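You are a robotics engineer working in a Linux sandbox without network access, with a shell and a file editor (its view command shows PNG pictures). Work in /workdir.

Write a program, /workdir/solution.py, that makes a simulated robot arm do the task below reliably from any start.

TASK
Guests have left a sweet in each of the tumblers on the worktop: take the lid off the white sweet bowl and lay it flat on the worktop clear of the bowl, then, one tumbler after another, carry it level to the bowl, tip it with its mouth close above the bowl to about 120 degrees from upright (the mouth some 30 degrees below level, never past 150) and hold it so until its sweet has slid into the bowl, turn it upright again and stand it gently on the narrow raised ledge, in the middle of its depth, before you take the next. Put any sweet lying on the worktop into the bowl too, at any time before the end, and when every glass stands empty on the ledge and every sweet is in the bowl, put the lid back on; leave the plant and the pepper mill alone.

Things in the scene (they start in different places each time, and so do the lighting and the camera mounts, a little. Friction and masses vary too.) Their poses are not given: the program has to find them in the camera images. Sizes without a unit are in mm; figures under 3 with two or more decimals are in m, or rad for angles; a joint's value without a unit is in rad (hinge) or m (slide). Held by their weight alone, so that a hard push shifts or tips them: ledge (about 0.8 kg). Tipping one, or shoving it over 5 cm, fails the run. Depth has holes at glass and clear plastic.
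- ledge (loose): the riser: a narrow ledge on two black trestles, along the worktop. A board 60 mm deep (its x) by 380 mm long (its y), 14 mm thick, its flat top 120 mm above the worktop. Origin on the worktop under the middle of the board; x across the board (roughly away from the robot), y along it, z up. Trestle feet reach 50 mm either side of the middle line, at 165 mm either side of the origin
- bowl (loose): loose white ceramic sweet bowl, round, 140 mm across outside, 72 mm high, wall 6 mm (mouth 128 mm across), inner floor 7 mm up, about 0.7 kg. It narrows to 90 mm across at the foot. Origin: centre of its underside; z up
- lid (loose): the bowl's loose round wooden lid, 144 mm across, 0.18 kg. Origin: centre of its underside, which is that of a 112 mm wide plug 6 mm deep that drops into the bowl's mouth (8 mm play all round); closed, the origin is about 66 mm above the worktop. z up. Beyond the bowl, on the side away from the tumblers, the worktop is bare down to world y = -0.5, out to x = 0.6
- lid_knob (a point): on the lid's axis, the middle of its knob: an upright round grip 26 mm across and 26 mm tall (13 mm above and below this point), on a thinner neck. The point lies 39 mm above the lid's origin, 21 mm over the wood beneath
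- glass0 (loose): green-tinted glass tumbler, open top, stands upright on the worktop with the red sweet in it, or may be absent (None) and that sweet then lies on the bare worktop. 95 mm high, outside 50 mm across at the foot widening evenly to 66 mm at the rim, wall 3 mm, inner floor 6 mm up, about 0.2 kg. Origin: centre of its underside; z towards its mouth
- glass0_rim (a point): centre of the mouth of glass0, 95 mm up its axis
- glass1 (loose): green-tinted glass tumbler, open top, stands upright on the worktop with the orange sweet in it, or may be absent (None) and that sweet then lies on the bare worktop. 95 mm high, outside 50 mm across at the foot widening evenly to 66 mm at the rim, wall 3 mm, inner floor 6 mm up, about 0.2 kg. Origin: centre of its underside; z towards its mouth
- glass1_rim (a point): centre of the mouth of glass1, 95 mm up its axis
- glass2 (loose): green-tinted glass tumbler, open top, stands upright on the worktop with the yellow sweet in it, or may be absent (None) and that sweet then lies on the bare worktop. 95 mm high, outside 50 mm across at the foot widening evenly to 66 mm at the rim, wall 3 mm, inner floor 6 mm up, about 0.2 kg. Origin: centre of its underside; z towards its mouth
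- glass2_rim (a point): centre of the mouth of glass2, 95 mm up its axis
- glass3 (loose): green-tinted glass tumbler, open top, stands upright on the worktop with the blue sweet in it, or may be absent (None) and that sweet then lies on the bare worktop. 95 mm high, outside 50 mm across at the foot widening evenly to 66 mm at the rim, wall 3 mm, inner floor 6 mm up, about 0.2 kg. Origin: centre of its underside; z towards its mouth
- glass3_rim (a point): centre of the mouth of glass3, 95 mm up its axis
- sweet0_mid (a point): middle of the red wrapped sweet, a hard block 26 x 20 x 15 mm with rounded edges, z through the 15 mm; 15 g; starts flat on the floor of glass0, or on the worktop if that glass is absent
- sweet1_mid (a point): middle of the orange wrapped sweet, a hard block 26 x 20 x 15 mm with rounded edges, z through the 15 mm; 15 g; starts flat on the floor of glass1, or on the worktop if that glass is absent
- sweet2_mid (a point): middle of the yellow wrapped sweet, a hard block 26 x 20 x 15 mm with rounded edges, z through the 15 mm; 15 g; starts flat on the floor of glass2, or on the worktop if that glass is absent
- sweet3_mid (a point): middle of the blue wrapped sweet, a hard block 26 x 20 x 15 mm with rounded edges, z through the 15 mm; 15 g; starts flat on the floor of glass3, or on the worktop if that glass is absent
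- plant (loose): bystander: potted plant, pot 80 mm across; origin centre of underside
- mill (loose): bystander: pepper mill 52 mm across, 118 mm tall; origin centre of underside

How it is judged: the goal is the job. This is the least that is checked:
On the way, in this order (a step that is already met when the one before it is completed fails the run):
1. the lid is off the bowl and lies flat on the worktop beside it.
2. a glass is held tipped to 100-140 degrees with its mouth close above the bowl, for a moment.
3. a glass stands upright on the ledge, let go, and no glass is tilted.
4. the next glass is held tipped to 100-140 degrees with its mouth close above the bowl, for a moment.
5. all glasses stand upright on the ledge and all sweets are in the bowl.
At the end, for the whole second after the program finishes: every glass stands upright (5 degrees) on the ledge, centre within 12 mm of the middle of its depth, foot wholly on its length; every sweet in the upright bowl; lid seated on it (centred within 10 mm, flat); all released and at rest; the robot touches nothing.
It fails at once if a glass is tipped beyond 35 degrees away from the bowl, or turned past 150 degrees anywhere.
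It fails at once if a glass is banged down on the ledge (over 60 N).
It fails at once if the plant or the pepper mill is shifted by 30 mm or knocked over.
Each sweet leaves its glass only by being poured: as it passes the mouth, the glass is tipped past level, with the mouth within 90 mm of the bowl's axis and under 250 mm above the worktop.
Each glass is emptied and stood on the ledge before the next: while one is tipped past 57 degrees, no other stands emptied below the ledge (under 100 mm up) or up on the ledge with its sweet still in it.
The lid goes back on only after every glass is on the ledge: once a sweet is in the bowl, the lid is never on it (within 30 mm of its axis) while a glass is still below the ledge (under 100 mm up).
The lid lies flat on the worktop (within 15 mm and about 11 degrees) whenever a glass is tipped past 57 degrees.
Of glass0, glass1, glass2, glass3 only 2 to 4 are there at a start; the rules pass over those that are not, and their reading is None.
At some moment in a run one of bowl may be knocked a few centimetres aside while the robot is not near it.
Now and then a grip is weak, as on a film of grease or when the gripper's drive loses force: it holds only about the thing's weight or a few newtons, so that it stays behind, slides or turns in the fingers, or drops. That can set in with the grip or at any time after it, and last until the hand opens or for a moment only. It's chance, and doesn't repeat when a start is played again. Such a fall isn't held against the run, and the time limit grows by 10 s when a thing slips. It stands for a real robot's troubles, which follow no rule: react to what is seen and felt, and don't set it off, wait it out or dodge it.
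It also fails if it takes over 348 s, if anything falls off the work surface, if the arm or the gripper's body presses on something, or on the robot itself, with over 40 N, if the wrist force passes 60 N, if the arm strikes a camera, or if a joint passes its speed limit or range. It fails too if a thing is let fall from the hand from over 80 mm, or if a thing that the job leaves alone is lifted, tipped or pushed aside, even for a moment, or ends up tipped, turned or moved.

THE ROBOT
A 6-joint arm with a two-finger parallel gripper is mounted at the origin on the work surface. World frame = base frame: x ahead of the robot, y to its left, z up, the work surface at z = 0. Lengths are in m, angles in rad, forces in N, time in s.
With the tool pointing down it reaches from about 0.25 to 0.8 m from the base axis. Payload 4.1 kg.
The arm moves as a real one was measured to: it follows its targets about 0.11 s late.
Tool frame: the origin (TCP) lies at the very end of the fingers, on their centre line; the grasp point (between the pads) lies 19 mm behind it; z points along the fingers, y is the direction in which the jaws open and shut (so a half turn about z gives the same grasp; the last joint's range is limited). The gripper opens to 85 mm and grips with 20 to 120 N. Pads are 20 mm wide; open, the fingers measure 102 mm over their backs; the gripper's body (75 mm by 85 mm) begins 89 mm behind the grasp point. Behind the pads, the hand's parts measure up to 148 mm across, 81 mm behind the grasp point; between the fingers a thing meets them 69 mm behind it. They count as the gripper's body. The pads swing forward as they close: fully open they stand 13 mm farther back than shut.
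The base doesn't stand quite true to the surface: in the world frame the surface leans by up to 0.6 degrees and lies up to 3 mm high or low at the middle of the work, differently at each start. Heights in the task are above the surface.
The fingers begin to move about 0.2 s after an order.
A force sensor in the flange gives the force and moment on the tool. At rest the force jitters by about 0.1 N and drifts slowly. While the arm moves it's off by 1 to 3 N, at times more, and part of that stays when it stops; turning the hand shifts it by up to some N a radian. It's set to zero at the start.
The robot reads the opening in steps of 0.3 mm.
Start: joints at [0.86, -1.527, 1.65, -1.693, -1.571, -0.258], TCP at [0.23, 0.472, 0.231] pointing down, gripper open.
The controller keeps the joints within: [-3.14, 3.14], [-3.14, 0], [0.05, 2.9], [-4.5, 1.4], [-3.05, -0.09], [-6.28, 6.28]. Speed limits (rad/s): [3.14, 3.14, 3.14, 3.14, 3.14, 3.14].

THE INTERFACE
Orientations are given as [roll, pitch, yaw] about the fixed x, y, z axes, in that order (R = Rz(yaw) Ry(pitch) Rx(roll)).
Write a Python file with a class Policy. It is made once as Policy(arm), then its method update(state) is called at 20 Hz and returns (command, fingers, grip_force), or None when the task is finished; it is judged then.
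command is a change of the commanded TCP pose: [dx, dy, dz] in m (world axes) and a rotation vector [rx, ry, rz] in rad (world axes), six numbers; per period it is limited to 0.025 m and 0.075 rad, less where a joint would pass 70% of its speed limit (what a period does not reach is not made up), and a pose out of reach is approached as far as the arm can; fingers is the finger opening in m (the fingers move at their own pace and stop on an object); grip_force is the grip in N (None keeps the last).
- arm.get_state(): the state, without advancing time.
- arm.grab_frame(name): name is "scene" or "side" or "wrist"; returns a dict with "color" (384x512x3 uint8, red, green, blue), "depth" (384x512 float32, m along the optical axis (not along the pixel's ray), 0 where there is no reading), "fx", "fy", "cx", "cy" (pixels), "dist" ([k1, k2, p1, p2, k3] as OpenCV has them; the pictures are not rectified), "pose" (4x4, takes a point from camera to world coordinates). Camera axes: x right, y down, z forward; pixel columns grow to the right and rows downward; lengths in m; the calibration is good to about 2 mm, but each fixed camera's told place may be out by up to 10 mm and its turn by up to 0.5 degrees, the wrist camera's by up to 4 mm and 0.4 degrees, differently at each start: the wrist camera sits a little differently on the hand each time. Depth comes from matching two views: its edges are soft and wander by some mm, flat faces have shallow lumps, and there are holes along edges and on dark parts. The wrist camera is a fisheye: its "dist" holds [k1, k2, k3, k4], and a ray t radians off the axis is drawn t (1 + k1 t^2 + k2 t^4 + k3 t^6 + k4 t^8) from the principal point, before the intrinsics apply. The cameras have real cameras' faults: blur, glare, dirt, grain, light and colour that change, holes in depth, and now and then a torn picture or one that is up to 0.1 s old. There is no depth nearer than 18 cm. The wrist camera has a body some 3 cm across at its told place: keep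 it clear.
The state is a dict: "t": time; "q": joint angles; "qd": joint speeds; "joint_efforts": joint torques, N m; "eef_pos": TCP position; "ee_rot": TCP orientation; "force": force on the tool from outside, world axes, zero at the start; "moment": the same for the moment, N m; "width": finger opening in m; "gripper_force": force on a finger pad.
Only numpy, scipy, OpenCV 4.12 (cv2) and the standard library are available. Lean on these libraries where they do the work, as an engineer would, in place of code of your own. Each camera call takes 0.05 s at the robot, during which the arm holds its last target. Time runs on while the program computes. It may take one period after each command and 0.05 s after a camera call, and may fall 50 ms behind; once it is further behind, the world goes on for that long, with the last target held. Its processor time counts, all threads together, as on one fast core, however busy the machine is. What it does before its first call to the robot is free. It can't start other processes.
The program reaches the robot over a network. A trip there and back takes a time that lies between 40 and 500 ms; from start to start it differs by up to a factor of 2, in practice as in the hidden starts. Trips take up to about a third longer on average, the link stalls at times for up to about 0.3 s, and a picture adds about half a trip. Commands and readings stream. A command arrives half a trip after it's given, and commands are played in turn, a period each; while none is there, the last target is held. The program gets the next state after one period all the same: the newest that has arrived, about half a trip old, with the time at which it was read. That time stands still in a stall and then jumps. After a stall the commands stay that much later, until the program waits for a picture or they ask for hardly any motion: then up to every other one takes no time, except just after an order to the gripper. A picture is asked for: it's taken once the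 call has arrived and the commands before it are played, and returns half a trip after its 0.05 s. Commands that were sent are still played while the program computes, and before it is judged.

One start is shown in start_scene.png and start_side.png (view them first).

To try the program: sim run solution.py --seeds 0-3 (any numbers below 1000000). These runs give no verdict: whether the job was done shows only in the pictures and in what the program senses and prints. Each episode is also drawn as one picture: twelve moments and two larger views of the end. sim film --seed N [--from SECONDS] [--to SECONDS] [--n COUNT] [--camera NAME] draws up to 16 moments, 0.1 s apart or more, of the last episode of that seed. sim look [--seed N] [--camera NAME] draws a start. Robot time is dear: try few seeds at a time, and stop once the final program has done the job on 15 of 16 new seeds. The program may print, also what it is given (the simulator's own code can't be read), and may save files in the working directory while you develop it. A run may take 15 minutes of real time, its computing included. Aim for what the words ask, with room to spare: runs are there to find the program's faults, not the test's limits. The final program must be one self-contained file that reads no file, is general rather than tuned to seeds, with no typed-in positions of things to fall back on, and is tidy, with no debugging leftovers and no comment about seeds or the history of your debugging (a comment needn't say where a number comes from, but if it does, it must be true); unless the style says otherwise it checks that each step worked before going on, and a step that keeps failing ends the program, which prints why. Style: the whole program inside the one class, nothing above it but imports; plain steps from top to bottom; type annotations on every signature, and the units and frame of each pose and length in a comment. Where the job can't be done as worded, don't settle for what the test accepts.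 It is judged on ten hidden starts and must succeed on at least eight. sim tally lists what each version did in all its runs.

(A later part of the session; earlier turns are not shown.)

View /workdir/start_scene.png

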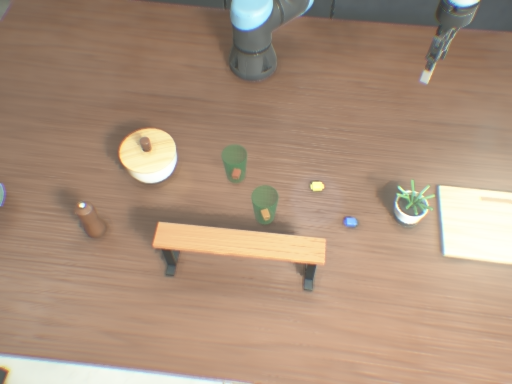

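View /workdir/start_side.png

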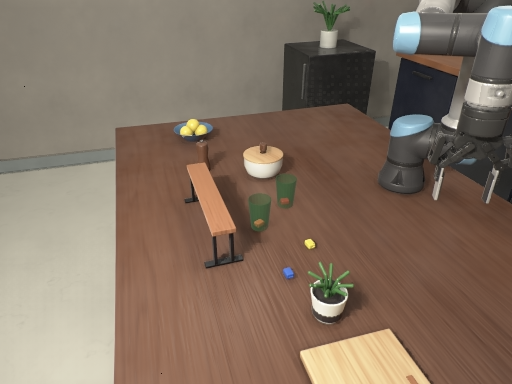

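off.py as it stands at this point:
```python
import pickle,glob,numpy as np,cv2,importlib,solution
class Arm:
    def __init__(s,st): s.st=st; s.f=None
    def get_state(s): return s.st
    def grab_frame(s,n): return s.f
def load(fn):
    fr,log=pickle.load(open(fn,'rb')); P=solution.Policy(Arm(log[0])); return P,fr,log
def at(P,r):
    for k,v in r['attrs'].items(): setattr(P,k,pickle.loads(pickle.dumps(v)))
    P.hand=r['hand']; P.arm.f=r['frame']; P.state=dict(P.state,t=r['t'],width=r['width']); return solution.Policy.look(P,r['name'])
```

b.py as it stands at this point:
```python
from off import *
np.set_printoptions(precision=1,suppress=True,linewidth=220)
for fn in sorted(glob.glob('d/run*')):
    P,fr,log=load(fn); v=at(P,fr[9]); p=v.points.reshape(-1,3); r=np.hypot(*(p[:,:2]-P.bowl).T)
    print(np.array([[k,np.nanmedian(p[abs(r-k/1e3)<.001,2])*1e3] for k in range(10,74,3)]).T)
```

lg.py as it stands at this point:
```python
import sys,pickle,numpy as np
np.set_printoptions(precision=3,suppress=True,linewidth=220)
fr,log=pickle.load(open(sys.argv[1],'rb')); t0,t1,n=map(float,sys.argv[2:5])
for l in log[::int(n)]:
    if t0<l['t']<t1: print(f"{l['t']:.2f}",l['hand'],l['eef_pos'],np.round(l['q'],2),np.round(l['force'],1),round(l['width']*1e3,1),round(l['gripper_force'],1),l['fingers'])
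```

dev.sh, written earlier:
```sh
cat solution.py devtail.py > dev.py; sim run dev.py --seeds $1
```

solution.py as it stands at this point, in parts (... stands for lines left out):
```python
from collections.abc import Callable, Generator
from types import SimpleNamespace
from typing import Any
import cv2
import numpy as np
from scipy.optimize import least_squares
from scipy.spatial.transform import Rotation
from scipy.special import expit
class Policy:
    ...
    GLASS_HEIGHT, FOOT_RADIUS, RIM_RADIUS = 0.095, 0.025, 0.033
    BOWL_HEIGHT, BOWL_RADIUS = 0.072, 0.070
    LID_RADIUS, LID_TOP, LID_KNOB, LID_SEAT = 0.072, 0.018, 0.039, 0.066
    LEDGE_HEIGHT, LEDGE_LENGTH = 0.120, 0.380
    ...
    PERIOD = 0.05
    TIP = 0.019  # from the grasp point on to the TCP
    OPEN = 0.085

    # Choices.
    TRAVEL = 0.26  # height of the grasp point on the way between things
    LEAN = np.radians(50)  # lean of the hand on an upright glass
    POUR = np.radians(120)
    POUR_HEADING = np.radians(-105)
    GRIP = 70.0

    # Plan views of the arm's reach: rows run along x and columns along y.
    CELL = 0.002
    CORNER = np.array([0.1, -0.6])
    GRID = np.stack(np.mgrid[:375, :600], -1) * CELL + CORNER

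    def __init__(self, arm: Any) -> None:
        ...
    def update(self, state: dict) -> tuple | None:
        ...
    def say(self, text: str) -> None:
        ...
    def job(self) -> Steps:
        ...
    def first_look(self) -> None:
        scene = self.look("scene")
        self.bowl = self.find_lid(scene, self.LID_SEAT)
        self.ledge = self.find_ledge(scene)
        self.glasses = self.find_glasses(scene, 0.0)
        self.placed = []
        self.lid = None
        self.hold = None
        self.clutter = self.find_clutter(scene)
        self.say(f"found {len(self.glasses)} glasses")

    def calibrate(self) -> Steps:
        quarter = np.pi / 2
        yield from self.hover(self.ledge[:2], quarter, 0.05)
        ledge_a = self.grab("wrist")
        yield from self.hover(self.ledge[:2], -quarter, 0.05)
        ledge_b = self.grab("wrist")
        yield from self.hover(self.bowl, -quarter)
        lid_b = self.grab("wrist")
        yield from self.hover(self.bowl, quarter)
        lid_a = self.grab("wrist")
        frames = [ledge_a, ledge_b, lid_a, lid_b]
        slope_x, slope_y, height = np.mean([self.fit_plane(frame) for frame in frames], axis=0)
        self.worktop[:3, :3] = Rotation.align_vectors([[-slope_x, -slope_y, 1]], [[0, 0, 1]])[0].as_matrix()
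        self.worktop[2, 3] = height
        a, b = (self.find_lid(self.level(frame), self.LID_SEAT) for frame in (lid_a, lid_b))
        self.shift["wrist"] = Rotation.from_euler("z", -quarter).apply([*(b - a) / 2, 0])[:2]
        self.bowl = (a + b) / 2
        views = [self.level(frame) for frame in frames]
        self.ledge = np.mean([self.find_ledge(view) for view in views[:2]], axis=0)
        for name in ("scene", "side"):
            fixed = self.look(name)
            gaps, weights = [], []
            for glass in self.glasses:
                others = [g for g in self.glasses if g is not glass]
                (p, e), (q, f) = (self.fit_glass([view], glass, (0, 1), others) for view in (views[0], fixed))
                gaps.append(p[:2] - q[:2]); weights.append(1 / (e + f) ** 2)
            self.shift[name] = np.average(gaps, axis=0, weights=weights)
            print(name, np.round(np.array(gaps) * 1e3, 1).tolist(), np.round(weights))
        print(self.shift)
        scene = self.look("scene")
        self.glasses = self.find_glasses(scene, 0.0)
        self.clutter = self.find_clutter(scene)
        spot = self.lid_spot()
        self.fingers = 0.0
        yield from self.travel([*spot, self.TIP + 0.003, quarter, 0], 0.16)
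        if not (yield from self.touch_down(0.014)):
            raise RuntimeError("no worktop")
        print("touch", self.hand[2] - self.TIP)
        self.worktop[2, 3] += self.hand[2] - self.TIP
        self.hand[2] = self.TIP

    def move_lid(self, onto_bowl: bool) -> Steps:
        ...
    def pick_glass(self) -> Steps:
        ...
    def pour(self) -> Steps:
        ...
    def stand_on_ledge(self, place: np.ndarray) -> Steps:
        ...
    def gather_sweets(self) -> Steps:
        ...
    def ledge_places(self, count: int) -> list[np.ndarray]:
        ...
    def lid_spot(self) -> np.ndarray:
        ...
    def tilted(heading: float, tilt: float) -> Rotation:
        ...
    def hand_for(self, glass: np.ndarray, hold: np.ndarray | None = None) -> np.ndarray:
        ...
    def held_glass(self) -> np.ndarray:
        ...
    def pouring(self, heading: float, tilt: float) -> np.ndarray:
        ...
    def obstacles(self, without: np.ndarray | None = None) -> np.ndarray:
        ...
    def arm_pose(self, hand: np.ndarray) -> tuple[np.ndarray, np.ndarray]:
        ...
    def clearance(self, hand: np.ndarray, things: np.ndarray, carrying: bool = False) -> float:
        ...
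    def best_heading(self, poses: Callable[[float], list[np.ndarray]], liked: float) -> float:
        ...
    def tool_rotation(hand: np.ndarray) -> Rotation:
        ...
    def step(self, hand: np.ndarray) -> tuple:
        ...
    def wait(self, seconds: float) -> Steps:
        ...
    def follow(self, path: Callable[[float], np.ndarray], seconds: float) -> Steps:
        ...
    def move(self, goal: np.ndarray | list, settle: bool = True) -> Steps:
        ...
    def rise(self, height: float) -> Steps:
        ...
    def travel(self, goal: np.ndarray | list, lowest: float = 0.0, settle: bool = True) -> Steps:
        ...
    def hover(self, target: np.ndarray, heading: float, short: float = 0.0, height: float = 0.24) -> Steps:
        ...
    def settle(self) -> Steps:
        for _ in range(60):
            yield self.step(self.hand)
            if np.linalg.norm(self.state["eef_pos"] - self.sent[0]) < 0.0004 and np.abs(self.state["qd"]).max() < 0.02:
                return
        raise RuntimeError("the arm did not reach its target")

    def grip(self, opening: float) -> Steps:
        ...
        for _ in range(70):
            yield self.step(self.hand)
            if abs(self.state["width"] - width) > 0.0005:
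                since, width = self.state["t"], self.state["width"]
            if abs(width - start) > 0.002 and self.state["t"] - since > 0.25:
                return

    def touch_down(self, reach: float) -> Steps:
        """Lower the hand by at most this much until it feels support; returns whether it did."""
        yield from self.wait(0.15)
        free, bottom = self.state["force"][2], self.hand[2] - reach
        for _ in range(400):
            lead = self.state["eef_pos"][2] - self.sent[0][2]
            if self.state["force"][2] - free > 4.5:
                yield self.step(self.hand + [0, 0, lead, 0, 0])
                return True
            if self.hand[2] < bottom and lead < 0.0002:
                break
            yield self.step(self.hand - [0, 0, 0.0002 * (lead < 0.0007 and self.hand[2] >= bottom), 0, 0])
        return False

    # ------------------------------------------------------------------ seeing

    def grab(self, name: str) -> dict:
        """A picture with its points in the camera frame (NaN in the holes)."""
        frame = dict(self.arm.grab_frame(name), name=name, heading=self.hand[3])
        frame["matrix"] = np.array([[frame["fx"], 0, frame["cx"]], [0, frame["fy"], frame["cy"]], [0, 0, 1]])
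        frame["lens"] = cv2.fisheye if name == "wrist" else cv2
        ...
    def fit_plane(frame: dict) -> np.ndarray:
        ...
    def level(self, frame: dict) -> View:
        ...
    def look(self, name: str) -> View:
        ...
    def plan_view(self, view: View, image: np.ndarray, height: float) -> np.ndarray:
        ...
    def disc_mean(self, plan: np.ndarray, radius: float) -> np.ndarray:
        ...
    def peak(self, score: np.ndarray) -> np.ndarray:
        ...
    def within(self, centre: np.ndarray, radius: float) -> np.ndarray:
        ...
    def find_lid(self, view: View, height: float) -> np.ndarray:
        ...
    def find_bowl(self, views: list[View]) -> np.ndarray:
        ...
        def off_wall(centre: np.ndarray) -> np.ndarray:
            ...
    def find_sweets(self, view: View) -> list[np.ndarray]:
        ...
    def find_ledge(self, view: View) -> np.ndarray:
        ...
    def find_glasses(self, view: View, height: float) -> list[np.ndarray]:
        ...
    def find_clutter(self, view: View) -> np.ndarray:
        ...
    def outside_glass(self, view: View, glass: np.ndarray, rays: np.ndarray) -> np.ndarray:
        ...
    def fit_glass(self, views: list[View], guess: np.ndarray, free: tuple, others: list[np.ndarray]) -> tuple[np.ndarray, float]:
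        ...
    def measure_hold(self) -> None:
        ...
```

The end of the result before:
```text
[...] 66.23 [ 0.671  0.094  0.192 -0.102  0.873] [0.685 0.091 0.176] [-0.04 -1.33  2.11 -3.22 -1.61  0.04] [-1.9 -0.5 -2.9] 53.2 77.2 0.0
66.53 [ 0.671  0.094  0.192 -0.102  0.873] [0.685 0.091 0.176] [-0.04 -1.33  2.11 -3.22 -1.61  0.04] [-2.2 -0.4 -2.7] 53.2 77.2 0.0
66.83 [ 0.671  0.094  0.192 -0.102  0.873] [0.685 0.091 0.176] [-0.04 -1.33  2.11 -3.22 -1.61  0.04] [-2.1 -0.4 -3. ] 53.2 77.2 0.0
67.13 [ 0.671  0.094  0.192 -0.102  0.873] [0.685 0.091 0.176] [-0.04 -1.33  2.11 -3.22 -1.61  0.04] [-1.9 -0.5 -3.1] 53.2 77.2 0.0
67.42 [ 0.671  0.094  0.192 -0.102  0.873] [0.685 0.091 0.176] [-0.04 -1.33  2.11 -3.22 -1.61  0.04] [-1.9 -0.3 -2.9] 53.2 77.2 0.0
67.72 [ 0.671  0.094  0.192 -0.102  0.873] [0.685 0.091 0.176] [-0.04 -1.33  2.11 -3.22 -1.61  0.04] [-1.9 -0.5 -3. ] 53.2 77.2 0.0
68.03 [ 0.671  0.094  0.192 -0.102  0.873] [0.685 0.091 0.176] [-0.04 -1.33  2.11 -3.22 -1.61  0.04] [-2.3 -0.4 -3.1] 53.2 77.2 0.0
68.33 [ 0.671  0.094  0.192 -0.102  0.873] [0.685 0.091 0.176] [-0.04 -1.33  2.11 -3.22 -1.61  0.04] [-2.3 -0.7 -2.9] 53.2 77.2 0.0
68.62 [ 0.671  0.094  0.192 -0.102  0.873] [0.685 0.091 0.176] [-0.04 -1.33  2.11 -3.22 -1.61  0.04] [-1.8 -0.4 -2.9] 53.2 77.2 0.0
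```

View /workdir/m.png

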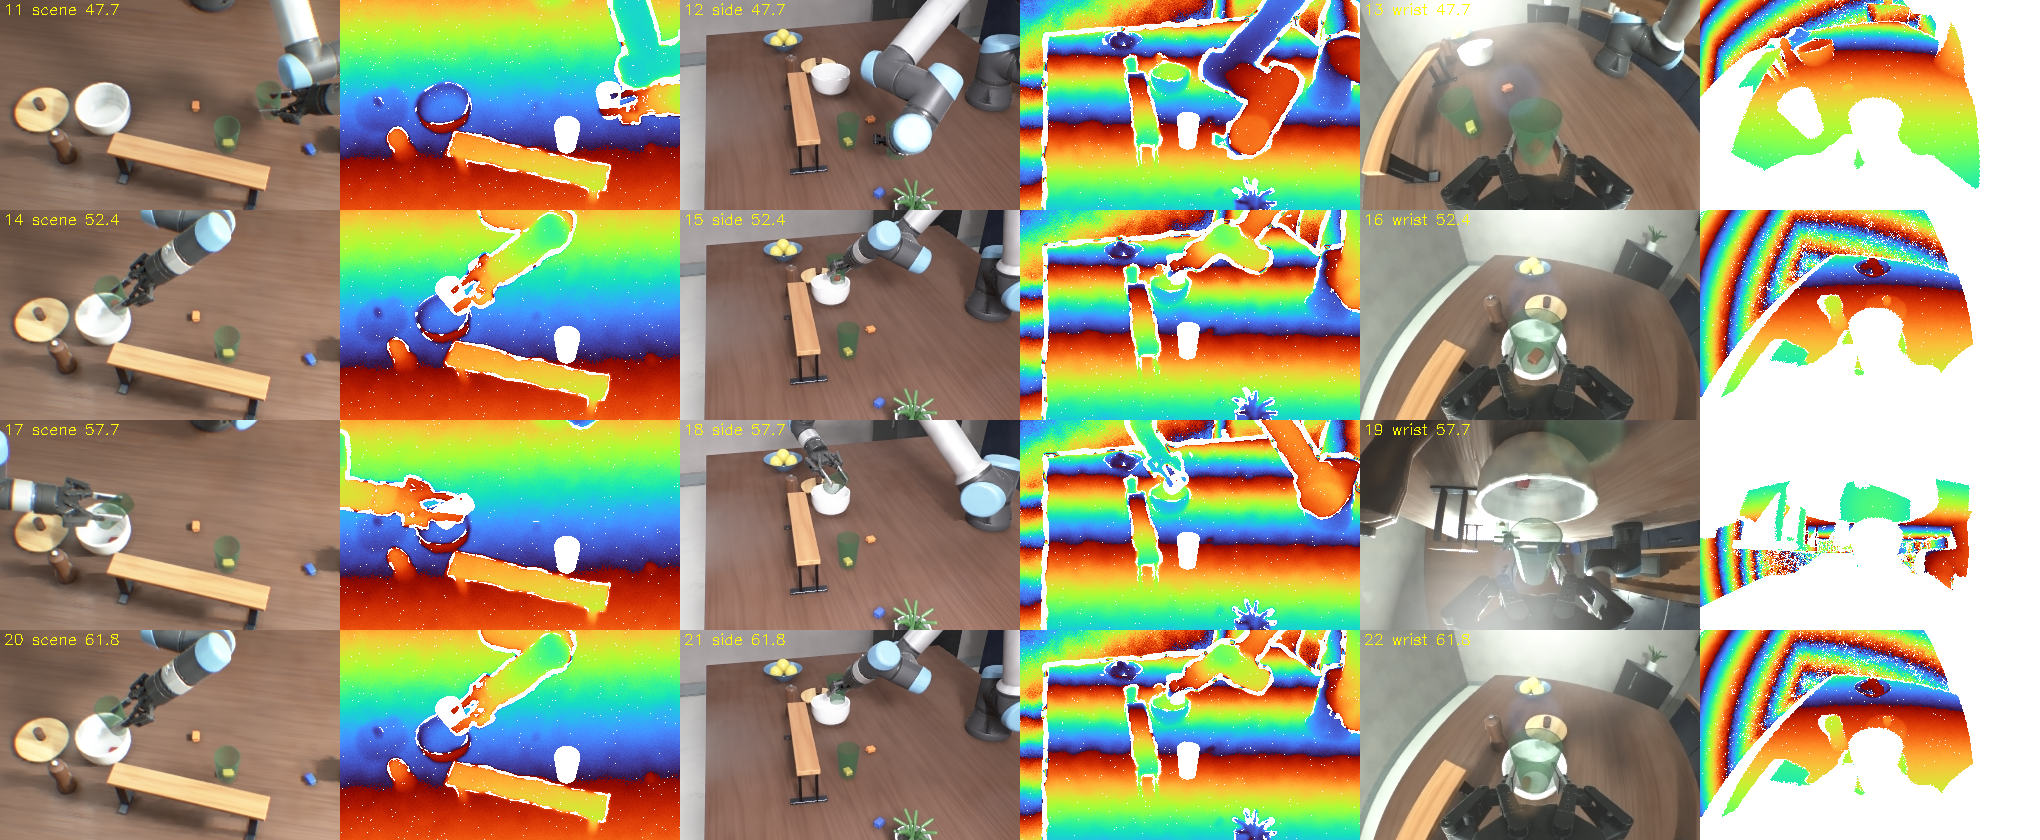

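```bash
cd /workdir; cat > b.py <<'E'
from off import *
np.set_printoptions(precision=2,suppress=True,linewidth=220)
for fn in ('d/run_22518202.pkl','d/run_22518359.pkl'):
    P,fr,log=load(fn); at(P,fr[-1]); last=None
    for i,l in enumerate(log):
        if l['t']>35 and i>12 and np.allclose(l['hand'],log[i-12]['hand']) and i%3==0:
            P.step(l['hand']); print(round(l['t'],1),(l['eef_pos']-P.sent[0])*1e3,(solution.Rotation.from_euler('xyz',l['ee_rot'])*P.sent[1].inv()).as_rotvec()*1e3,l['qd'])
E
python3 b.py | awk 'NR%2==0'
```

```text
46.5 [-0.    0.01  0.  ] [-0.01  0.   -0.  ] [ 0. -0.  0. -0.  0.  0.]
46.9 [ 0.2  -0.07  0.58] [-0.28 -0.52  0.52] [ 0. -0.  0. -0. -0.  0.]
57.5 [ 0.01 -0.04 -0.17] [-0.14 -0.08  0.07] [-0.  0.  0.  0. -0.  0.]
66.2 [-0.14  0.01 -0.44] [0.05 0.96 0.01] [ 0. -0.  0. -0.  0.  0.]
66.5 [-0.14  0.01 -0.43] [0.05 0.94 0.01] [-0.  0.  0.  0.  0. -0.]
66.8 [-0.14  0.01 -0.44] [0.05 0.96 0.01] [-0. -0.  0. -0.  0.  0.]
67.1 [-0.14  0.01 -0.43] [0.04 0.94 0.01] [-0. -0. -0.  0. -0. -0.]
67.4 [-0.14  0.02 -0.44] [0.06 0.95 0.01] [ 0.  0. -0.  0. -0. -0.]
67.7 [-0.14  0.02 -0.44] [0.06 0.95 0.01] [-0.  0. -0. -0. -0.  0.]
68.0 [-0.14  0.02 -0.44] [0.05 0.96 0.02] [ 0.  0.  0. -0.  0.  0.]
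68.3 [-0.14  0.02 -0.44] [0.05 0.96 0.02] [ 0. -0.  0. -0.  0.  0.]
68.6 [-0.14  0.02 -0.44] [0.06 0.95 0.01] [-0. -0. -0.  0. -0. -0.]
44.0 [-0.  0.  0.] [-0.01  0.    0.  ] [-0. -0.  0. -0.  0. -0.]
44.3 [ 0.36 -0.04  0.64] [-0.48 -1.74 -0.01] [ 0.   -0.01 -0.01 -0.02 -0.03 -0.01]
44.6 [ 0.48 -0.02  0.89] [-0.36 -2.13 -0.01] [ 0.  0.  0. -0.  0.  0.]
56.1 [ 0.01 -0.05 -0.18] [-0.22 -0.13  0.07] [ 0.  0. -0. -0.  0.  0.]
66.8 [-0.17 -0.01 -0.5 ] [-0.17  1.06  0.02] [-0.  0.  0. -0. -0. -0.]
67.1 [-0.16 -0.02 -0.5 ] [-0.17  1.06  0.01] [ 0.  0. -0.  0. -0. -0.]
67.4 [-0.16 -0.02 -0.5 ] [-0.17  1.06  0.01] [-0. -0.  0. -0. -0.  0.]
67.7 [-0.17 -0.01 -0.5 ] [-0.17  1.06  0.02] [ 0. -0. -0. -0. -0. -0.]
68.0 [-0.16 -0.02 -0.5 ] [-0.17  1.06  0.01] [ 0.  0.  0. -0.  0. -0.]
68.3 [-0.17 -0.01 -0.5 ] [-0.17  1.06  0.02] [-0. -0.  0.  0.  0. -0.]
68.6 [-0.16 -0.02 -0.5 ] [-0.17  1.06  0.01] [-0.  0.  0.  0.  0. -0.]
68.9 [-0.17 -0.01 -0.5 ] [-0.17  1.06  0.02] [ 0. -0.  0. -0.  0. -0.]
```

```bash
cd /workdir; python3 - <<'E'
s=open('solution.py').read()
def rep(a,b,new):
    global s
    i=s.index(a); j=s.index(b,i); s=s[:i]+new+s[j:]
s=s.replace("< 0.0004 and np.abs","< 0.0012 and np.abs")
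s=s.replace("GRIP = 70.0","GRIP = 35.0")
s=s.replace('''        scene = self.look("scene")
        self.bowl = self.find_lid(scene, self.LID_SEAT)''','''        self.start = {name: self.grab(name) for name in ("scene", "side")}
        scene = self.level(self.start["scene"])
        self.bowl = self.find_lid(scene, self.LID_SEAT)''')
s=s.replace("fixed = self.look(name)","fixed = self.level(self.start[name])")
s=s.replace('''        scene = self.look("scene")
        self.glasses = self.find_glasses(scene, 0.0)
        self.clutter = self.find_clutter(scene)
        spot''','''        self.glasses = self.find_glasses(self.level(self.start["scene"]), 0.0)
        self.clutter[:, :2] += self.shift["scene"]
        spot''')
rep("    def touch_down(","    # ------------------------------------------------------------------ seeing",'''    def touch_down(self, reach: float) -> Steps:
        """Lower the hand by at most this much until it feels support; returns whether it did."""
        yield from self.wait(0.15)
        free, sag, bottom = self.state["force"][2], self.state["eef_pos"][2] - self.sent[0][2], self.hand[2] - reach
        most = 0.0007 if self.hold is None else 0.0014
        for _ in range(400):
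            lead = self.state["eef_pos"][2] - self.sent[0][2] - sag
            if self.state["force"][2] - free > 3.5:
                yield self.step(self.hand + [0, 0, lead - (0 if self.hold is None else 0.0005), 0, 0])
                return True
            if self.hand[2] < bottom and lead < 0.0002:
                break
            yield self.step(self.hand - [0, 0, 0.0002 * (lead < most and self.hand[2] >= bottom), 0, 0])
        return False

''')
open('solution.py','w').write(s)
E
mv d/run* old/; sh dev.sh 1-3
```

```text
seed 1: ran (41.84 s, 0.44 s of it while the program computed)
  peaks (forces smoothed over 0.04 s; joint_speed as a share of its limit): {'wrist_N': 9.93, 'joint_speed': 0.44}
  printed:
       0.0 s  found 4 glasses
    scene [[-3.0, 4.6], [-3.2, 4.5], [-2.3, 4.6], [-1.3, 5.5]] [789.  90.  94.  51.]
    side [[-0.2, 1.3], [-0.5, 1.2], [-0.5, 0.2], [0.0, 1.7]] [259.  92.  50.  51.]
    {'scene': array([-0.00290348,  0.00463099]), 'side': array([-0.00025815,  0.00123829]), 'wrist': array([ 0.00134595, -0.00216631])}
    touch -0.000836986763105816
    knob 0.025186 9.394499212503433
    False -0.011199999999999911 0.0
      40.1 s  stopped: the lid is not to be seen
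    d/run_22531359.pkl
seed 2: stopped at 147.97 s: the program stopped with an error, or used up its computing time (147.97 s, 0.28 s of it while the program computed)
  peaks (forces smoothed over 0.04 s; joint_speed as a share of its limit): {'wrist_N': 13.46, 'joint_speed': 0.46}
  printed:
    Traceback (most recent call last):
      File "/workdir/dev.py", line 623, in update
        fn=f'd/run_{int(_tm.time()*100)%100000000}.pkl'; print(fn); _pk.dump((s._fr,s._log),open(fn,'wb'))
                                                                    ~~~~~~~~^^^^^^^^^^^^^^^^^^^^^^^^^^^^^^
    OSError: [Errno 27] File too large
       0.0 s  found 2 glasses
    scene [[9.5, -0.5], [12.0, -1.7]] [2536. 3657.]
    side [[-5.9, -5.9], [-4.3, -6.5]] [2558. 3467.]
    {'scene': array([ 0.01094233, -0.00121889]), 'side': array([-0.00498981, -0.00622212]), 'wrist': array([0.00222904, 0.00109137])}
    touch -0.003418682828896239
    knob 0.023644000000000002 36.0544848209247
    True -0.0003853821172408317 0.023644000000000002
    lid [-0.06115997  0.00997047]
      bowl [ 0.8 -1.6] 717 1109
    pick [0.437 0.228 0.    0.    0.   ] 0.053 -110.0
      bowl [ 37.8 -25.8] 1087 1941
      46.7 s  hold 3.4 -1.0 46.7 lean 50.4 misfit 0.014 w 57.8 f 37.5
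    gaps [39. 32. 29. 32. 39. 39. 36.] -95.0
      bowl [1.1 1.5] 928 1603
      51.0 s  hold 0.1 -0.6 48.8 lean 49.7 misfit 0.011 w 57.8 f 37.5
      bowl [0.4 0.2] 761 1588
      56.3 s  hold 3.3 0.2 36.9 lean 47.4 misfit 0.050 w 57.8 f 37.0
      bowl [-1.  -1.4] 803 1644
      60.1 s  hold 0.8 -1.0 47.2 lean 47.6 misfit 0.020 w 57.8 f 37.6
      bowl [-0.9 -0.8] 955 1564
      64.7 s  hold 2.8 3.4 48.9 lean 47.7 misfit 0.010 w 57.8 f 37.6
    True -0.3
    placed [ 2.5 -3.7  0.   0.   0. ] 0.006080348110893678
      bowl [-0.   2.3] 808 1286
    pick [0.546 0.123 0.    0.    0.   ] 0.037 -59.99999999999999
      bowl [ 2.2 -1.9] 1129 2032
      75.0 s  hold -2.4 0.2 44.9 lean 58.8 misfit 0.011 w 56.0 f 41.5
    gaps [39. 30. 27. 30. 38. 39. 34.] -95.0
      bowl [-1.5  0.6] 723 1584
      78.7 s  hold -1.6 -1.2 43.6 lean 59.6 misfit 0.007 w 56.0 f 41.5
      bowl [-1.5 -0.7] 628 1443
      83.9 s  hold 1.2 -0.5 33.4 lean 53.5 misfit 0.033 w 56.0 f 40.2
      bowl [0.2 0.9] 720 1604
      87.7 s  hold -0.1 -1.0 42.3 lean 58.9 misfit 0.030 w 56.0 f 40.2
      bowl [ 2.1 -1. ] 1072 1965
      92.4 s  hold -1.2 4.0 44.5 lean 54.5 misfit 0.040 w 56.0 f 40.2
    True -3.1
    placed [ 0.2 -3.4  0.   0.   0. ] 0.007910745799219882
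      bump [0.436 0.027] 153 0.0143
      bump [0.524 0.344] 131 0.0143
    sweets [[0.436 0.027 0.143]
     [0.524 0.344 0.643]]
      bump [0.436 0.024] 126 0.0148
    sweet [0.436 0.024 0.167] 0.017219
      bowl [1.5 0.6] 941 1947
    0.017219
      bump [0.524 0.346] 127 0.0144
    sweet [0.524 0.346 0.484] 0.017219
      bowl [-1.1  0.4] 1016 1938
    0.017219
      bowl [-2.   1.9] 1591 1970
      bowl [ 2.8 -5.4] 566 1077
      bowl [ 5.8 -0.4] 373 673
    bowl [ 0.50939824 -0.21081843] [ 0.51222758 -0.21624698] [ 0.51516528 -0.21122897]
    knob 0.023387 36.38664357829839
      bowl [ 1.2 -1.9] 1181 2071
    True 0.0013546734946414674 0.023387
    lid [0.07333073 0.20821893]
    d/run_22540576.pkl
seed 3: stopped at 159.65 s: the program stopped with an error, or used up its computing time (159.65 s, 0.38 s of it while the program computed)
  peaks (forces smoothed over 0.04 s; joint_speed as a share of its limit): {'wrist_N': 12.98, 'joint_speed': 0.47}
  printed:
    Traceback (most recent call last):
      File "/workdir/dev.py", line 623, in update
        fn=f'd/run_{int(_tm.time()*100)%100000000}.pkl'; print(fn); _pk.dump((s._fr,s._log),open(fn,'wb'))
                                                                    ~~~~~~~~^^^^^^^^^^^^^^^^^^^^^^^^^^^^^^
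    OSError: [Errno 27] File too large
       0.0 s  found 3 glasses
    scene [[5.8, 0.6], [7.3, -0.1], [7.6, -0.4]] [3809. 2852. 3068.]
    side [[3.2, -5.8], [3.4, -6.5], [3.4, -5.6]] [3497. 3044.  880.]
    {'scene': array([6.79717559e-03, 8.40910129e-05]), 'side': array([ 0.00328842, -0.00607108]), 'wrist': array([-0.00118129,  0.00111158])}
    touch -0.001575461152835956
    knob 0.023644000000000002 35.80146436113864
    True -0.0002118245562467841 0.023644000000000002
    lid [ 0.46082726 -0.40331469]
      bowl [ 0.7 -1.4] 808 1124
    pick [0.438 0.021 0.    0.    0.   ] 0.06 -110.0
      bowl [-41.6  -2.8] 838 1362
      45.0 s  hold 1.5 1.4 50.4 lean 45.8 misfit 0.023 w 58.3 f 37.5
    gaps [39. 39. 39. 39. 39. 39. 39.] -105.00000000000001
      bowl [-2.9  0.1] 838 1299
      48.5 s  hold -0.1 0.4 44.6 lean 56.5 misfit 0.033 w 56.3 f 43.0
      bowl [ 1.3 -0.6] 681 1204
      53.7 s  hold -0.5 -2.8 40.9 lean 50.2 misfit 0.106 w 56.3 f 42.2
      bowl [-0.4  0.3] 783 1261
      57.5 s  hold -1.0 1.2 46.3 lean 53.1 misfit 0.033 w 56.3 f 42.1
      bowl [1.3 0.1] 928 1652
      62.4 s  hold -0.9 -0.6 45.3 lean 52.1 misfit 0.049 w 56.3 f 42.1
    True -1.5
    placed [1.9 1.4 0.  0.  0. ] 0.007156048709118851
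      bowl [-0.4 -1. ] 698 1086
    pick [0.424 0.243 0.    0.    0.   ] 0.044 -59.99999999999999
      bowl [0.4 0.1] 1112 1750
      73.5 s  hold 2.7 1.4 47.8 lean 50.2 misfit 0.007 w 58.3 f 37.5
    gaps [39. 39. 39. 39. 39. 39. 39.] -105.00000000000001
      bowl [-0.7  1.4] 783 1348
      77.9 s  hold 0.1 1.5 49.2 lean 48.7 misfit 0.008 w 58.3 f 37.5
      bowl [-1.1 -1.2] 737 1276
      83.1 s  hold 43.5 -44.2 99.0 lean 46.3 misfit 0.046 w 58.1 f 37.2
      bowl [2.3 1.6] 844 1422
      87.2 s  hold 2.3 -0.8 45.4 lean 45.5 misfit 0.035 w 58.1 f 37.5
      bowl [-2.1 -0.4] 1155 1802
      92.3 s  hold 1.7 -1.2 45.1 lean 46.2 misfit 0.019 w 58.1 f 37.5
    True 0.2
    placed [3.1 1.  0.  0.  0. ] 0.006016159994563306
      bowl [ 1.5 -0.5] 754 1054
    pick [0.541 0.332 0.    0.    0.   ] 0.04 20.0
      bowl [-0.4  0. ] 1078 1758
     102.1 s  hold 1.2 0.1 46.6 lean 50.0 misfit 0.009 w 58.3 f 39.0
    gaps [39. 39. 39. 39. 39. 39. 39.] -105.00000000000001
      bowl [-0.   0.2] 754 1389
     107.1 s  hold 0.6 0.9 48.6 lean 50.6 misfit 0.027 w 58.3 f 39.0
      bowl [-0.9  0.9] 809 1334
     112.2 s  hold 40.4 -40.5 94.3 lean 43.9 misfit 0.054 w 58.3 f 37.4
      bowl [-0.  1.] 814 1264
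     116.1 s  hold -0.4 1.2 48.8 lean 43.4 misfit 0.016 w 58.3 f 37.5
      bowl [ 0.1 -2.3] 846 1480
     121.5 s  hold 1.1 0.3 46.1 lean 43.5 misfit 0.025 w 58.3 f 37.5
    True 0.9
    placed [ 6.3 -0.3  0.   0.   0. ] 0.0063766510424107465
      bump [0.522 0.128] 135 0.0156
    sweets [[ 0.522  0.128 -1.502]]
      bump [0.522 0.127] 127 0.0147
      bump [ 0.682 -0.118] 69 0.0141
    sweet [ 0.522  0.127 -1.429] 0.020046
      bowl [-0.2 -0.2] 945 1685
    0.0
      bowl [-0.7  1.8] 1597 1771
      bowl [ 2.2 -1.3] 624 1029
      bowl [-2.3 -2.3] 415 674
    bowl [ 0.39168374 -0.2155221 ] [ 0.39389345 -0.21683523] [ 0.38941578 -0.21782124]
    knob 0.023387 36.41277770977467
      bowl [ 0.3 -2. ] 1022 1700
    True 0.0010678743137328 0.023387
    lid [-0.72392885  0.69465207]
    d/run_22543223.pkl
seed 1 drawn, picture: /workdir/pics/film_14_1.png
seed 2 drawn, picture: /workdir/pics/film_14_2.png
seed 3 drawn, picture: /workdir/pics/film_14_3.png
3 run
```

View /workdir/pics/film_14_3.png

View /workdir/pics/film_14_1.png

```bash
cd /workdir; ls -la d; python3 lg.py d/run_22531359.pkl 28.5 35 3; sim tally
```

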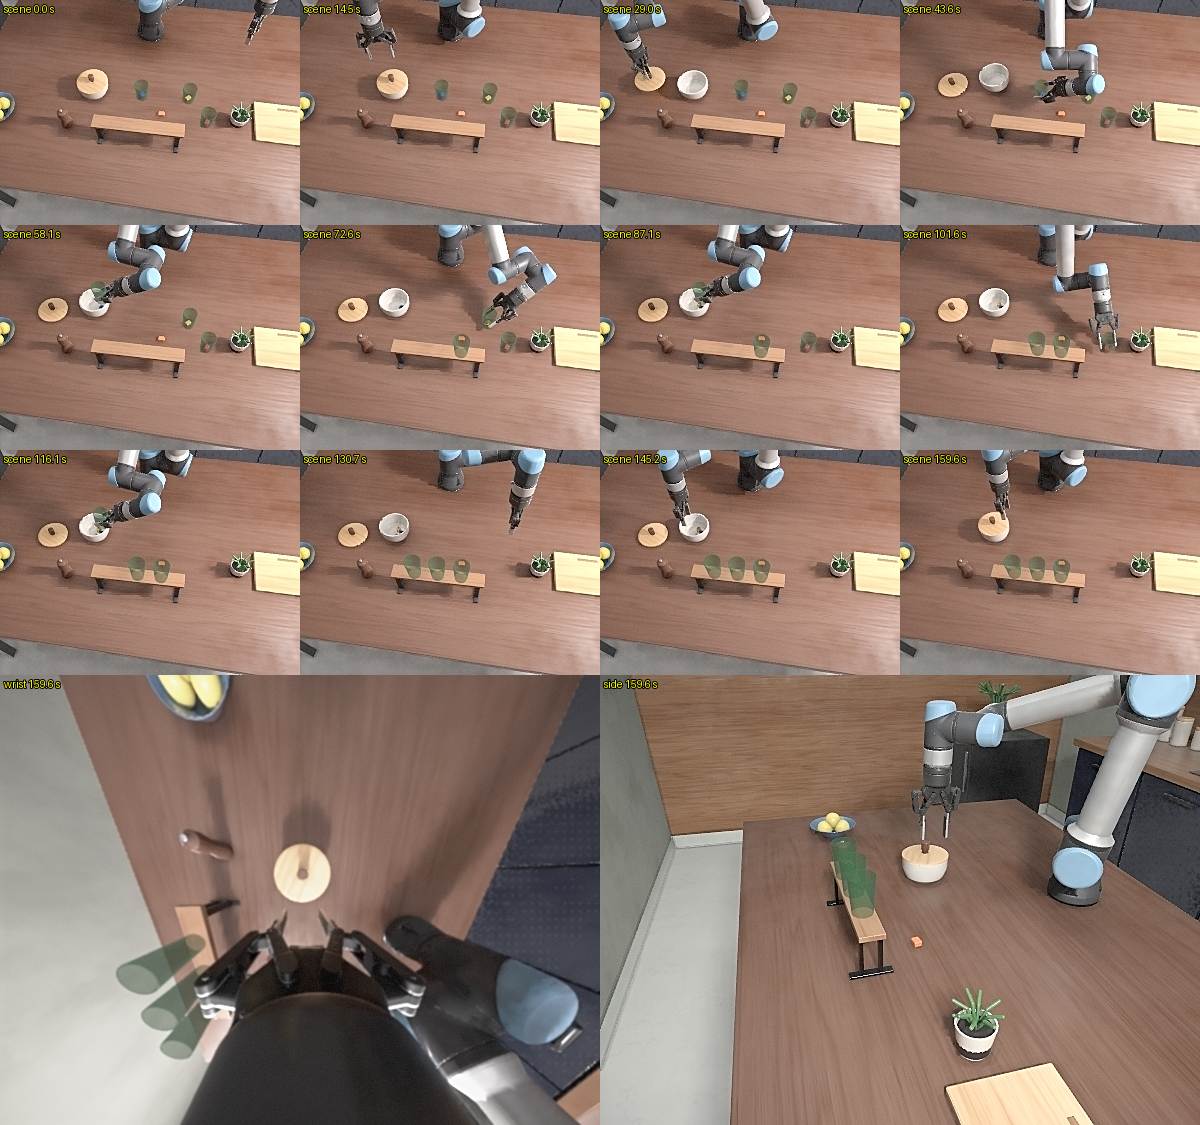

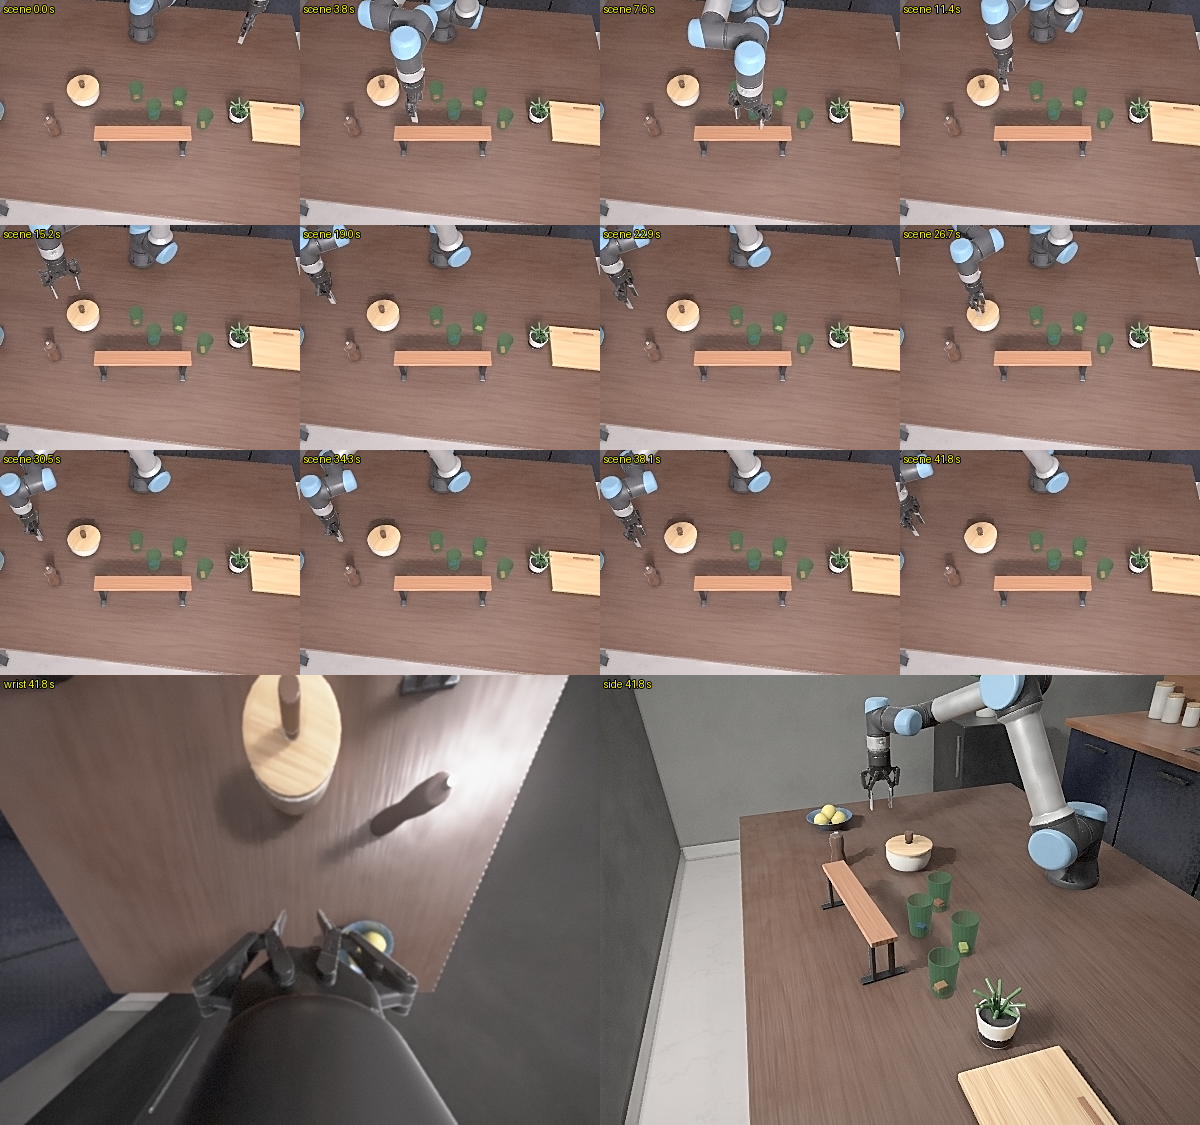

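```text
total 210612
drwxr-xr-x 2 agent agent     4096 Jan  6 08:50 .
drwxr-xr-x 5 agent agent     4096 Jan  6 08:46 ..
-rw-r--r-- 1 agent agent 13990158 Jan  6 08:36 cap_1799224585.25.pkl
-rw-r--r-- 1 agent agent 13990158 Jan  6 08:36 cap_1799224585.74.pkl
-rw-r--r-- 1 agent agent 13975128 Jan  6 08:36 cap_1799224587.15.pkl
-rw-r--r-- 1 agent agent 13994166 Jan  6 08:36 cap_1799224612.66.pkl
-rw-r--r-- 1 agent agent 13970118 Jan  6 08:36 cap_1799224612.85.pkl
-rw-r--r-- 1 agent agent 11510699 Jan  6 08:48 run_22531359.pkl
-rw-r--r-- 1 agent agent 67108864 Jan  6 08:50 run_22540576.pkl
-rw-r--r-- 1 agent agent 67108864 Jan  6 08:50 run_22543223.pkl
28.58 [ 0.451 -0.304  0.133  1.571  0.   ] [ 0.452 -0.236  0.114] [-0.74 -1.48  1.91 -1.99 -1.58 -2.31] [2.3 2.7 0.1] 16.2 0.0 0.0
28.72 [ 0.451 -0.345  0.133  1.571  0.   ] [ 0.453 -0.263  0.114] [-0.78 -1.45  1.88 -1.99 -1.58 -2.35] [1.6 3.1 0.3] 0.0 0.0 0.0
28.88 [ 0.452 -0.382  0.133  1.571  0.   ] [ 0.453 -0.303  0.114] [-0.83 -1.4   1.82 -1.98 -1.58 -2.4 ] [2.  2.7 0.6] 0.0 0.0 0.0
29.03 [ 0.452 -0.409  0.133  1.571  0.   ] [ 0.453 -0.345  0.114] [-0.88 -1.34  1.75 -1.97 -1.58 -2.45] [2.2 1.7 0.1] 0.0 0.0 0.0
29.18 [ 0.452 -0.422  0.133  1.571  0.   ] [ 0.453 -0.38   0.114] [-0.92 -1.3   1.69 -1.96 -1.58 -2.49] [1.1 1.3 0.1] 0.0 0.0 0.0
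29.32 [ 0.452 -0.423  0.13   1.571  0.   ] [ 0.453 -0.406  0.114] [-0.95 -1.26  1.64 -1.94 -1.58 -2.52] [ 1.1  0.7 -0.1] 0.0 0.0 0.0
29.48 [ 0.452 -0.423  0.114  1.571  0.   ] [ 0.453 -0.421  0.114] [-0.96 -1.24  1.6  -1.94 -1.58 -2.53] [1.8 2.3 0.8] 0.0 0.0 0.0
29.62 [ 0.452 -0.423  0.091  1.571  0.   ] [ 0.453 -0.423  0.111] [-0.96 -1.23  1.61 -1.94 -1.58 -2.53] [1.5 1.4 1. ] 0.0 0.0 0.0
29.77 [ 0.452 -0.423  0.067  1.571  0.   ] [ 0.453 -0.423  0.096] [-0.96 -1.22  1.63 -1.98 -1.58 -2.53] [0.6 2.4 0.8] 0.0 0.0 0.0
29.93 [ 0.452 -0.423  0.051  1.571  0.   ] [ 0.453 -0.423  0.073] [-0.96 -1.19  1.66 -2.03 -1.58 -2.53] [1.9 2.  1.4] 0.0 0.0 0.0
30.08 [ 0.452 -0.423  0.048  1.571  0.   ] [ 0.452 -0.423  0.048] [-0.96 -1.17  1.69 -2.09 -1.58 -2.53] [1.8 1.7 0.1] 0.0 0.0 0.0
30.23 [ 0.452 -0.423  0.048  1.571  0.   ] [ 0.452 -0.423  0.033] [-0.96 -1.15  1.71 -2.13 -1.58 -2.53] [ 1.8  2.5 -0.6] 0.0 0.0 0.0
30.38 [ 0.452 -0.423  0.048  1.571  0.   ] [ 0.452 -0.423  0.03 ] [-0.96 -1.14  1.71 -2.14 -1.58 -2.54] [1.6 2.3 0.7] 0.0 0.0 0.0
30.52 [ 0.452 -0.423  0.048  1.571  0.   ] [ 0.452 -0.423  0.03 ] [-0.96 -1.14  1.71 -2.14 -1.58 -2.54] [2.  2.7 0.5] 0.0 0.0 0.0
30.68 [ 0.452 -0.423  0.047  1.571  0.   ] [ 0.452 -0.423  0.03 ] [-0.96 -1.14  1.71 -2.14 -1.58 -2.54] [2.1 2.7 0.3] 0.0 0.0 0.0
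30.82 [ 0.452 -0.423  0.047  1.571  0.   ] [ 0.452 -0.423  0.029] [-0.96 -1.14  1.71 -2.14 -1.58 -2.54] [2.2 2.8 0.4] 0.0 0.0 0.0
30.98 [ 0.452 -0.423  0.047  1.571  0.   ] [ 0.452 -0.423  0.029] [-0.96 -1.14  1.71 -2.14 -1.58 -2.54] [2.3 2.  0.6] 0.0 0.0 0.0
31.13 [ 0.452 -0.423  0.046  1.571  0.   ] [ 0.452 -0.423  0.029] [-0.96 -1.14  1.71 -2.14 -1.58 -2.54] [1.9 2.3 0.5] 0.0 0.0 0.0
31.28 [ 0.452 -0.423  0.046  1.571  0.   ] [ 0.452 -0.423  0.028] [-0.96 -1.14  1.71 -2.14 -1.58 -2.54] [1.6 1.5 0.6] 0.0 0.0 0.0
31.43 [ 0.452 -0.423  0.046  1.571  0.   ] [ 0.452 -0.423  0.028] [-0.96 -1.14  1.71 -2.14 -1.58 -2.54] [1.7 1.6 0.6] 0.0 0.0 0.0
31.58 [ 0.452 -0.423  0.046  1.571  0.   ] [ 0.452 -0.423  0.028] [-0.96 -1.14  1.72 -2.14 -1.58 -2.54] [1.2 1.5 0.6] 0.0 0.0 0.0
31.73 [ 0.452 -0.423  0.045  1.571  0.   ] [ 0.452 -0.423  0.027] [-0.96 -1.14  1.72 -2.14 -1.58 -2.54] [0.8 1.9 0.5] 0.0 0.0 0.0
31.88 [ 0.452 -0.423  0.045  1.571  0.   ] [ 0.452 -0.423  0.027] [-0.96 -1.14  1.72 -2.14 -1.58 -2.54] [0.7 1.9 0.3] 0.0 0.0 0.0
32.02 [ 0.452 -0.423  0.044  1.571  0.   ] [ 0.452 -0.423  0.027] [-0.96 -1.14  1.72 -2.14 -1.58 -2.54] [1.4 2.3 0.1] 0.0 0.0 0.0
32.17 [ 0.452 -0.423  0.044  1.571  0.   ] [ 0.452 -0.423  0.026] [-0.96 -1.14  1.72 -2.14 -1.58 -2.54] [1.2 2.4 0.7] 0.0 0.0 0.0
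32.32 [ 0.452 -0.423  0.044  1.571  0.   ] [ 0.452 -0.423  0.026] [-0.96 -1.14  1.72 -2.15 -1.58 -2.54] [0.9 1.7 0.7] 0.0 0.0 0.0
32.48 [ 0.452 -0.423  0.043  1.571  0.   ] [ 0.452 -0.423  0.026] [-0.96 -1.14  1.72 -2.15 -1.58 -2.54] [1.  2.2 0.7] 0.0 0.0 0.0
32.63 [ 0.452 -0.423  0.043  1.571  0.   ] [ 0.452 -0.423  0.025] [-0.96 -1.14  1.72 -2.15 -1.58 -2.54] [1.  1.8 0.8] 0.0 0.0 0.0
32.77 [ 0.452 -0.423  0.043  1.571  0.   ] [ 0.452 -0.423  0.025] [-0.96 -1.14  1.72 -2.15 -1.58 -2.54] [0.6 2.1 1. ] 0.0 0.0 0.0
32.93 [ 0.452 -0.423  0.042  1.571  0.   ] [ 0.452 -0.423  0.025] [-0.96 -1.14  1.72 -2.15 -1.58 -2.54] [1. 2. 1.] 0.0 0.0 0.0
33.07 [ 0.452 -0.423  0.042  1.571  0.   ] [ 0.452 -0.423  0.024] [-0.96 -1.14  1.72 -2.15 -1.58 -2.54] [0.8 2.1 1.1] 0.0 0.0 0.0
33.23 [ 0.452 -0.423  0.042  1.571  0.   ] [ 0.452 -0.423  0.024] [-0.96 -1.14  1.72 -2.15 -1.58 -2.54] [0.7 1.7 1.1] 0.0 0.0 0.0
33.38 [ 0.452 -0.423  0.041  1.571  0.   ] [ 0.452 -0.423  0.024] [-0.96 -1.14  1.72 -2.15 -1.58 -2.54] [0.8 1.5 0.9] 0.0 0.0 0.0
33.53 [ 0.452 -0.423  0.041  1.571  0.   ] [ 0.452 -0.423  0.023] [-0.96 -1.14  1.72 -2.15 -1.58 -2.54] [0.4 2.  0.4] 0.0 0.0 0.0
33.68 [ 0.452 -0.423  0.041  1.571  0.   ] [ 0.452 -0.423  0.023] [-0.96 -1.14  1.72 -2.15 -1.58 -2.54] [0.9 1.5 0.6] 0.0 0.0 0.0
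33.83 [ 0.452 -0.423  0.04   1.571  0.   ] [ 0.452 -0.423  0.023] [-0.96 -1.13  1.72 -2.15 -1.58 -2.54] [1.1 2.1 0.4] 0.0 0.0 0.0
33.98 [ 0.452 -0.423  0.04   1.571  0.   ] [ 0.452 -0.423  0.022] [-0.96 -1.13  1.72 -2.15 -1.58 -2.54] [1.3 1.5 0.2] 0.0 0.0 0.0
34.13 [ 0.452 -0.423  0.04   1.571  0.   ] [ 0.452 -0.423  0.022] [-0.96 -1.13  1.72 -2.15 -1.58 -2.54] [1.4 1.6 0.3] 0.0 0.0 0.0
34.27 [ 0.452 -0.423  0.039  1.571  0.   ] [ 0.452 -0.423  0.022] [-0.96 -1.13  1.72 -2.16 -1.58 -2.54] [1.3 1.9 0.8] 0.0 0.0 0.0
34.43 [ 0.452 -0.423  0.039  1.571  0.   ] [ 0.452 -0.423  0.021] [-0.96 -1.13  1.72 -2.16 -1.58 -2.54] [1.3 1.5 0.8] 0.0 0.0 0.0
34.58 [ 0.452 -0.423  0.039  1.571  0.   ] [ 0.452 -0.423  0.021] [-0.96 -1.13  1.72 -2.16 -1.58 -2.54] [1.2 1.7 1.2] 0.0 0.0 0.0
34.73 [ 0.452 -0.423  0.038  1.571  0.   ] [ 0.452 -0.423  0.021] [-0.96 -1.13  1.72 -2.16 -1.58 -2.54] [1.2 1.5 0.6] 0.0 0.0 0.0
34.88 [ 0.452 -0.423  0.038  1.571  0.   ] [ 0.452 -0.423  0.02 ] [-0.96 -1.13  1.72 -2.16 -1.58 -2.54] [1.3 1.8 0.7] 0.0 0.0 0.0
version 1, cap.py: 1 runs, on seeds 0; peak wrist force 2 N, highest fall 0 mm, largest shift of a thing to be left alone 0 mm
version 2, cap.py: 5 runs, on seeds 1-3,5-6; peak wrist force 26 N, highest fall 0 mm, largest shift of a thing to be left alone 0 mm
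version 3, dev.py: 2 runs, on seeds 1-2; peak wrist force 15 N, highest fall 45 mm, largest shift of a thing to be left alone 0 mm
version 4, dev.py: 3 runs, on seeds 1-3; peak wrist force 13 N, highest fall 64 mm, largest shift of a thing to be left alone 0 mm
version 5, dev.py: 3 runs, on seeds 1-3; peak wrist force 14 N, highest fall 71 mm, largest shift of a thing to be left alone 0 mm
The program as it stands hasn't run.
```

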